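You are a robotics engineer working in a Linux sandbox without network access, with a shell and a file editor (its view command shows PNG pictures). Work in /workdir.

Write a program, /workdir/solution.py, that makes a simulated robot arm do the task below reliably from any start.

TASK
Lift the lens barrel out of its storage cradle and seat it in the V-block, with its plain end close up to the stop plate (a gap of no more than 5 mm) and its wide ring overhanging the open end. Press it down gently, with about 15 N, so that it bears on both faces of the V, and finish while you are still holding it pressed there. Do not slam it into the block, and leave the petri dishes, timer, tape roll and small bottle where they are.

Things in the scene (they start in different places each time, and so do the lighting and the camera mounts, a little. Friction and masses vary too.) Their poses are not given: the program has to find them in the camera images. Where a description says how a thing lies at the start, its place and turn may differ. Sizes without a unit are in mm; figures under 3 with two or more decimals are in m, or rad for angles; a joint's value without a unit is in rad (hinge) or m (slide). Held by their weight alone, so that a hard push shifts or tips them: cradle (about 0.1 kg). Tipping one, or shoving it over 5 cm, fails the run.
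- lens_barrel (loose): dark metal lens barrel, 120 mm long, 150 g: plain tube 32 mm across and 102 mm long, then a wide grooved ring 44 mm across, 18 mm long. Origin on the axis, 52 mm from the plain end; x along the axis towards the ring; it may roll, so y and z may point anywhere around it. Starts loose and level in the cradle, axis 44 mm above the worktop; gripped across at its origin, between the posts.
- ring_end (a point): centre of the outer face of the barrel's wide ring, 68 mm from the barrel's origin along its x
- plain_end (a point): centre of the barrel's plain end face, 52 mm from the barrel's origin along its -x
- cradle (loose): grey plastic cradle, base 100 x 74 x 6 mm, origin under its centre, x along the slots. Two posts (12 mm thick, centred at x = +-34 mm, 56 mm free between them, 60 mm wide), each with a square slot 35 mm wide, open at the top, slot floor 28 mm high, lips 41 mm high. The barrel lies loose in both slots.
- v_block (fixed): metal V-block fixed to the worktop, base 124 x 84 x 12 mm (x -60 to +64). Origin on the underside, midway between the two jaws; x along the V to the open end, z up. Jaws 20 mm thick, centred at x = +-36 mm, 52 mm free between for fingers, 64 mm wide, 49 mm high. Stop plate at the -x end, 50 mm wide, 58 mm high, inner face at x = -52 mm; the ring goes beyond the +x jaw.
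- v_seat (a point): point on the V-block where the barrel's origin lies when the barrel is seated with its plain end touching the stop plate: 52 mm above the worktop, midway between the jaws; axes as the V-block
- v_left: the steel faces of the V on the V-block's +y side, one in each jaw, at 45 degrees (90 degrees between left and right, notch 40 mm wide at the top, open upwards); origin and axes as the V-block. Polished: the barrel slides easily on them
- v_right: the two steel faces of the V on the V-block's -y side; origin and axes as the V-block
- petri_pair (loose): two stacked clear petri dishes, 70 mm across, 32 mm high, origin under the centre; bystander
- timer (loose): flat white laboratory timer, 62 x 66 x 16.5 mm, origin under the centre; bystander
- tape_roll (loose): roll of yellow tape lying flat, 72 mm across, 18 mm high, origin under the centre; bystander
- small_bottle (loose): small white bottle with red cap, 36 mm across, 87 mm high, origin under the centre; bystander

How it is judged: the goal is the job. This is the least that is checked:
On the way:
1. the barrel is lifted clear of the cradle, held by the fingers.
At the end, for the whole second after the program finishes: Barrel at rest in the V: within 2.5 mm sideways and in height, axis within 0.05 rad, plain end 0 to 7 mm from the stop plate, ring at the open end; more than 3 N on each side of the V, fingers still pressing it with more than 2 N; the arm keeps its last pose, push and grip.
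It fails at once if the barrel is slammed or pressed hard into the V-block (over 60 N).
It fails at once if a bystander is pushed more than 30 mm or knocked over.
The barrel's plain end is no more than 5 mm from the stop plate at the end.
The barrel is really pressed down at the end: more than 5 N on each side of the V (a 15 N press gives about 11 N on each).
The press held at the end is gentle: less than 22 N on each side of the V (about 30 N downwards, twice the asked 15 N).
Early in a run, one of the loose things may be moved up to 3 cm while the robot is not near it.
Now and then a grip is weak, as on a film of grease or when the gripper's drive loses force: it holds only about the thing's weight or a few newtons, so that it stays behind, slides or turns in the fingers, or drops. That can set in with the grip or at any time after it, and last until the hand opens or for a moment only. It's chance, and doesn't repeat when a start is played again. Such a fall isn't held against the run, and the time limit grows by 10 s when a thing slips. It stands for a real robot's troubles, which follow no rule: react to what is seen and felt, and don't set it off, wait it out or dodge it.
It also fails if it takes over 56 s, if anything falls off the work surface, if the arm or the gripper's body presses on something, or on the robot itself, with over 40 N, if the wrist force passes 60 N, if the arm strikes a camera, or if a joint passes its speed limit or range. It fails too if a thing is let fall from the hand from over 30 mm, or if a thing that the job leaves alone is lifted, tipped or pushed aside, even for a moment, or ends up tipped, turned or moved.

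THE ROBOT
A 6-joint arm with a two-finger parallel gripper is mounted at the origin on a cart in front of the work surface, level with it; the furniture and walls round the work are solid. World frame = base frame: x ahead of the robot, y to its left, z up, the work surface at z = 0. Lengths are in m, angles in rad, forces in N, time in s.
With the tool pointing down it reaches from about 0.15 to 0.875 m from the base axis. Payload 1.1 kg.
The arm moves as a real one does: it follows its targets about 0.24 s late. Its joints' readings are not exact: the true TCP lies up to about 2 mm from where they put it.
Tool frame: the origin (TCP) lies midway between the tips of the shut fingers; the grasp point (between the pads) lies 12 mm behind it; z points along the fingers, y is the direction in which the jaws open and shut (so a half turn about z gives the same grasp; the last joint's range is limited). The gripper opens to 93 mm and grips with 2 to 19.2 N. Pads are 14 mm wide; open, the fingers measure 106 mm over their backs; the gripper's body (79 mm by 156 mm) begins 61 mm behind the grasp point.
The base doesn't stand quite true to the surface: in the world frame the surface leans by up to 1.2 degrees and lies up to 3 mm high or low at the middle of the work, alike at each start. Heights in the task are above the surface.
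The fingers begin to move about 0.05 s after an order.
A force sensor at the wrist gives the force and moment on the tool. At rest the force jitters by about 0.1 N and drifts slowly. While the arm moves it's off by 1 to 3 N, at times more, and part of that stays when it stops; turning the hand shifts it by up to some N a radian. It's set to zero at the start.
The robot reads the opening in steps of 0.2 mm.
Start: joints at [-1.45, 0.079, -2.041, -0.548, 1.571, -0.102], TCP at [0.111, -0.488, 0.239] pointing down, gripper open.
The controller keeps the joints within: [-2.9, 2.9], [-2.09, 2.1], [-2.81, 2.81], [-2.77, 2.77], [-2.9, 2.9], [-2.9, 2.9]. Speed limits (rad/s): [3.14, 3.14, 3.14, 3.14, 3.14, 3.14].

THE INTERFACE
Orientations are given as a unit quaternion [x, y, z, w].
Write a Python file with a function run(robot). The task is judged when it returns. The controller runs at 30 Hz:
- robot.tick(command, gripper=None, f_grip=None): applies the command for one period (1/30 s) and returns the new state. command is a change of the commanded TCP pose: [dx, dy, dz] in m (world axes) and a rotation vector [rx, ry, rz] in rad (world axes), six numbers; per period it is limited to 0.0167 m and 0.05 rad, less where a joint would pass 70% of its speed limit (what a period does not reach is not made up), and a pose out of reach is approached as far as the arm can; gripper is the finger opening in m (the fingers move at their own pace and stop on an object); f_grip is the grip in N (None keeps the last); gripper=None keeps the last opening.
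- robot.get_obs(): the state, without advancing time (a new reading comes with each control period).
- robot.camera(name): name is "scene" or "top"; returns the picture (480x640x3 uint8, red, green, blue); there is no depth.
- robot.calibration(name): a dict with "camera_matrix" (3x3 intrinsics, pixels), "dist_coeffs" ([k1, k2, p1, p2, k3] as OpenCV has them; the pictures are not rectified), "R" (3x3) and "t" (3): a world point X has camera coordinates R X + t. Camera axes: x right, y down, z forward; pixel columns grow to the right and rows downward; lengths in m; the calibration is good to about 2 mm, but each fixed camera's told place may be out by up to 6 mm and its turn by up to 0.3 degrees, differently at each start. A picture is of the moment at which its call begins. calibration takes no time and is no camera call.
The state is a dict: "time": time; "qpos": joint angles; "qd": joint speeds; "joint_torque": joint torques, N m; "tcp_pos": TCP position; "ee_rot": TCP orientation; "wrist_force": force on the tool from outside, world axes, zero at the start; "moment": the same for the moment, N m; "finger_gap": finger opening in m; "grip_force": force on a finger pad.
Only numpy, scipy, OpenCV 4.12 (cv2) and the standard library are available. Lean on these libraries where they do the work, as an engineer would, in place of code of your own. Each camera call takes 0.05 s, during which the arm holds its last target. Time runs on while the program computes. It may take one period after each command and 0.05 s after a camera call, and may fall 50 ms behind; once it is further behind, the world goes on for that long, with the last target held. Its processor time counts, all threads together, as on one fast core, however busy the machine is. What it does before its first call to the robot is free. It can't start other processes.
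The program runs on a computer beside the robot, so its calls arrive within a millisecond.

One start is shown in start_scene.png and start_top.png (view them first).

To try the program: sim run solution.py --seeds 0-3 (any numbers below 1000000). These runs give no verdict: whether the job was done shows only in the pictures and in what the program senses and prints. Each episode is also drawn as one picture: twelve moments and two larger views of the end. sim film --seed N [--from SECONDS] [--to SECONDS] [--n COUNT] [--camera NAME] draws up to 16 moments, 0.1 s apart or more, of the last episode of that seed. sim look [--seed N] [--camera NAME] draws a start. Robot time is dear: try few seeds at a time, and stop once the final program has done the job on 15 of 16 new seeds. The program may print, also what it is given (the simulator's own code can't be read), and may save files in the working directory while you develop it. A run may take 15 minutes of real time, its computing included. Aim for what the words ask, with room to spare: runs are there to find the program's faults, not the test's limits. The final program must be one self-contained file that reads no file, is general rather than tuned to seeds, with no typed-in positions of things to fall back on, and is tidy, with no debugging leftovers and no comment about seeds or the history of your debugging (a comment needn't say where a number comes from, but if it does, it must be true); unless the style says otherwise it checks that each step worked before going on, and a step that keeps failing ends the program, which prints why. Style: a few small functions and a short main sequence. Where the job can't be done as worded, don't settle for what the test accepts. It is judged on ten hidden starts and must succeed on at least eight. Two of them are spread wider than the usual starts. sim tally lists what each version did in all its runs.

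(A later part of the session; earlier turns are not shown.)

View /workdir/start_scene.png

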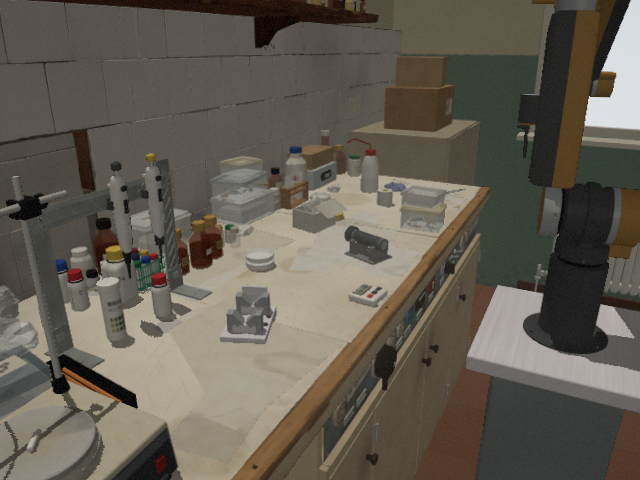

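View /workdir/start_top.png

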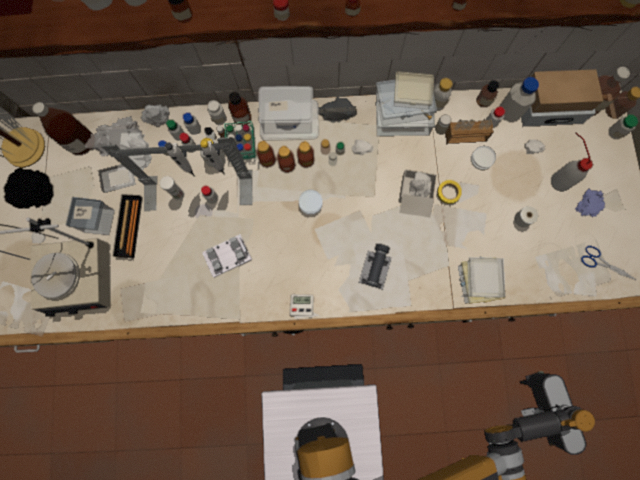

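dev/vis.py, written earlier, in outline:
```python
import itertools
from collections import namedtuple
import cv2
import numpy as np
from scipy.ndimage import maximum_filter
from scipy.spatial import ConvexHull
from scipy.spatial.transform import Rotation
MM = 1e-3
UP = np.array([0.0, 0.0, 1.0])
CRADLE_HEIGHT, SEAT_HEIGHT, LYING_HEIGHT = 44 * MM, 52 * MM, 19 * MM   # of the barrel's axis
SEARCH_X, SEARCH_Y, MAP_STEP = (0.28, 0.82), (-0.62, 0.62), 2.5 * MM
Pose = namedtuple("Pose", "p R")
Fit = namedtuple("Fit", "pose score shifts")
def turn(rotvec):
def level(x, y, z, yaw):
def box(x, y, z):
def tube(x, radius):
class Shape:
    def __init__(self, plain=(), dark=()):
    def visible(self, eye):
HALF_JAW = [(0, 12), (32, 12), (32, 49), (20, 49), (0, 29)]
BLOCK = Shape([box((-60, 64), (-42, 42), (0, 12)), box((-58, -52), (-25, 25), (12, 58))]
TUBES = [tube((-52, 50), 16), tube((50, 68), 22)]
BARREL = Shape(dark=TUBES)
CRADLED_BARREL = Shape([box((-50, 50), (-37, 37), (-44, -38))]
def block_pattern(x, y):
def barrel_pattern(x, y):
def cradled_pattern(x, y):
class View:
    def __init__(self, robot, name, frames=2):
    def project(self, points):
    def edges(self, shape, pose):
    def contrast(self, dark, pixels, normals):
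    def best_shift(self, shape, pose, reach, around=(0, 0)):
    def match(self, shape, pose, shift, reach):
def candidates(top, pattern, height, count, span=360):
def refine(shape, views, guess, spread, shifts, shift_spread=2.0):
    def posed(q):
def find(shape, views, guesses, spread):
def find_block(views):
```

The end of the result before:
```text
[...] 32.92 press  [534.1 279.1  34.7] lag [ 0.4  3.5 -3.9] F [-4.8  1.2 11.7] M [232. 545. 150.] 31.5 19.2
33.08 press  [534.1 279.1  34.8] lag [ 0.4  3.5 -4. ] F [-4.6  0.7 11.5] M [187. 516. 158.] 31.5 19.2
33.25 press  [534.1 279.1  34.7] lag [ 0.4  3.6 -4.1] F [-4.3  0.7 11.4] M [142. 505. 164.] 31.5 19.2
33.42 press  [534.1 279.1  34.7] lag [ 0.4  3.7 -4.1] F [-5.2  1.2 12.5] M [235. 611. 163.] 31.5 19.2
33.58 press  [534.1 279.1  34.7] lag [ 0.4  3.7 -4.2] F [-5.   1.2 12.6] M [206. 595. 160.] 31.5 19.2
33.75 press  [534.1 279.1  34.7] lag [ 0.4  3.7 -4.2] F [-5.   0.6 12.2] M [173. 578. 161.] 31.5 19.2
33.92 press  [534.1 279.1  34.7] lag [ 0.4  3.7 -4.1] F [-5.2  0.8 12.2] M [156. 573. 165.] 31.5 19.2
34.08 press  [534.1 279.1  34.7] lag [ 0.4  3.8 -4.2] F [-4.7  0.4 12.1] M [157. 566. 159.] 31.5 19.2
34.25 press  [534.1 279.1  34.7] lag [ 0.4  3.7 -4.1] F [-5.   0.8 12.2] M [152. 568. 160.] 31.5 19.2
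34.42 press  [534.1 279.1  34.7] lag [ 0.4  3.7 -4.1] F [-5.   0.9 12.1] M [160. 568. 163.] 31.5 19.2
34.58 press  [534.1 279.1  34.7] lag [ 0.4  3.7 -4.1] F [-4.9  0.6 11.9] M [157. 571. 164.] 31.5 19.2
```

View /workdir/pics/film_9_0.png

```bash
cd /workdir; cp dev/log.pkl dev/log_e1.pkl; cat > dev/pp.py <<'E'
import sys,pickle;sys.path.insert(0,'dev')
from vis import *
L,P=pickle.load(open(sys.argv[1],'rb'))
class F:
    def __init__(s,d):s.d=d
    def calibration(s,n):return s.d[n][0]
    def camera(s,n):return s.d[n][1][0]
cols=[]
for tag,o,d in P:
    col=[]
    for n,r in(('top',60),('scene',70)):
        v=View(F(d),n);c=v.project(o['tcp_pos']+.02*UP);N=450;z=N/(2*r)
        M=np.array([[z,0,N/2-z*c[0]],[0,z,N/2-z*c[1]]])
        col.append(cv2.warpAffine(d[n][1][0][...,::-1].copy(),M,(N,N),flags=cv2.INTER_CUBIC))
    cols.append(np.vstack(col))
cv2.imwrite('dev/o.png',np.vstack([np.hstack(cols[:3]),np.hstack(cols[3:6])]))
E
python3 dev/pp.py dev/log_e1.pkl
```

View /workdir/dev/o.png

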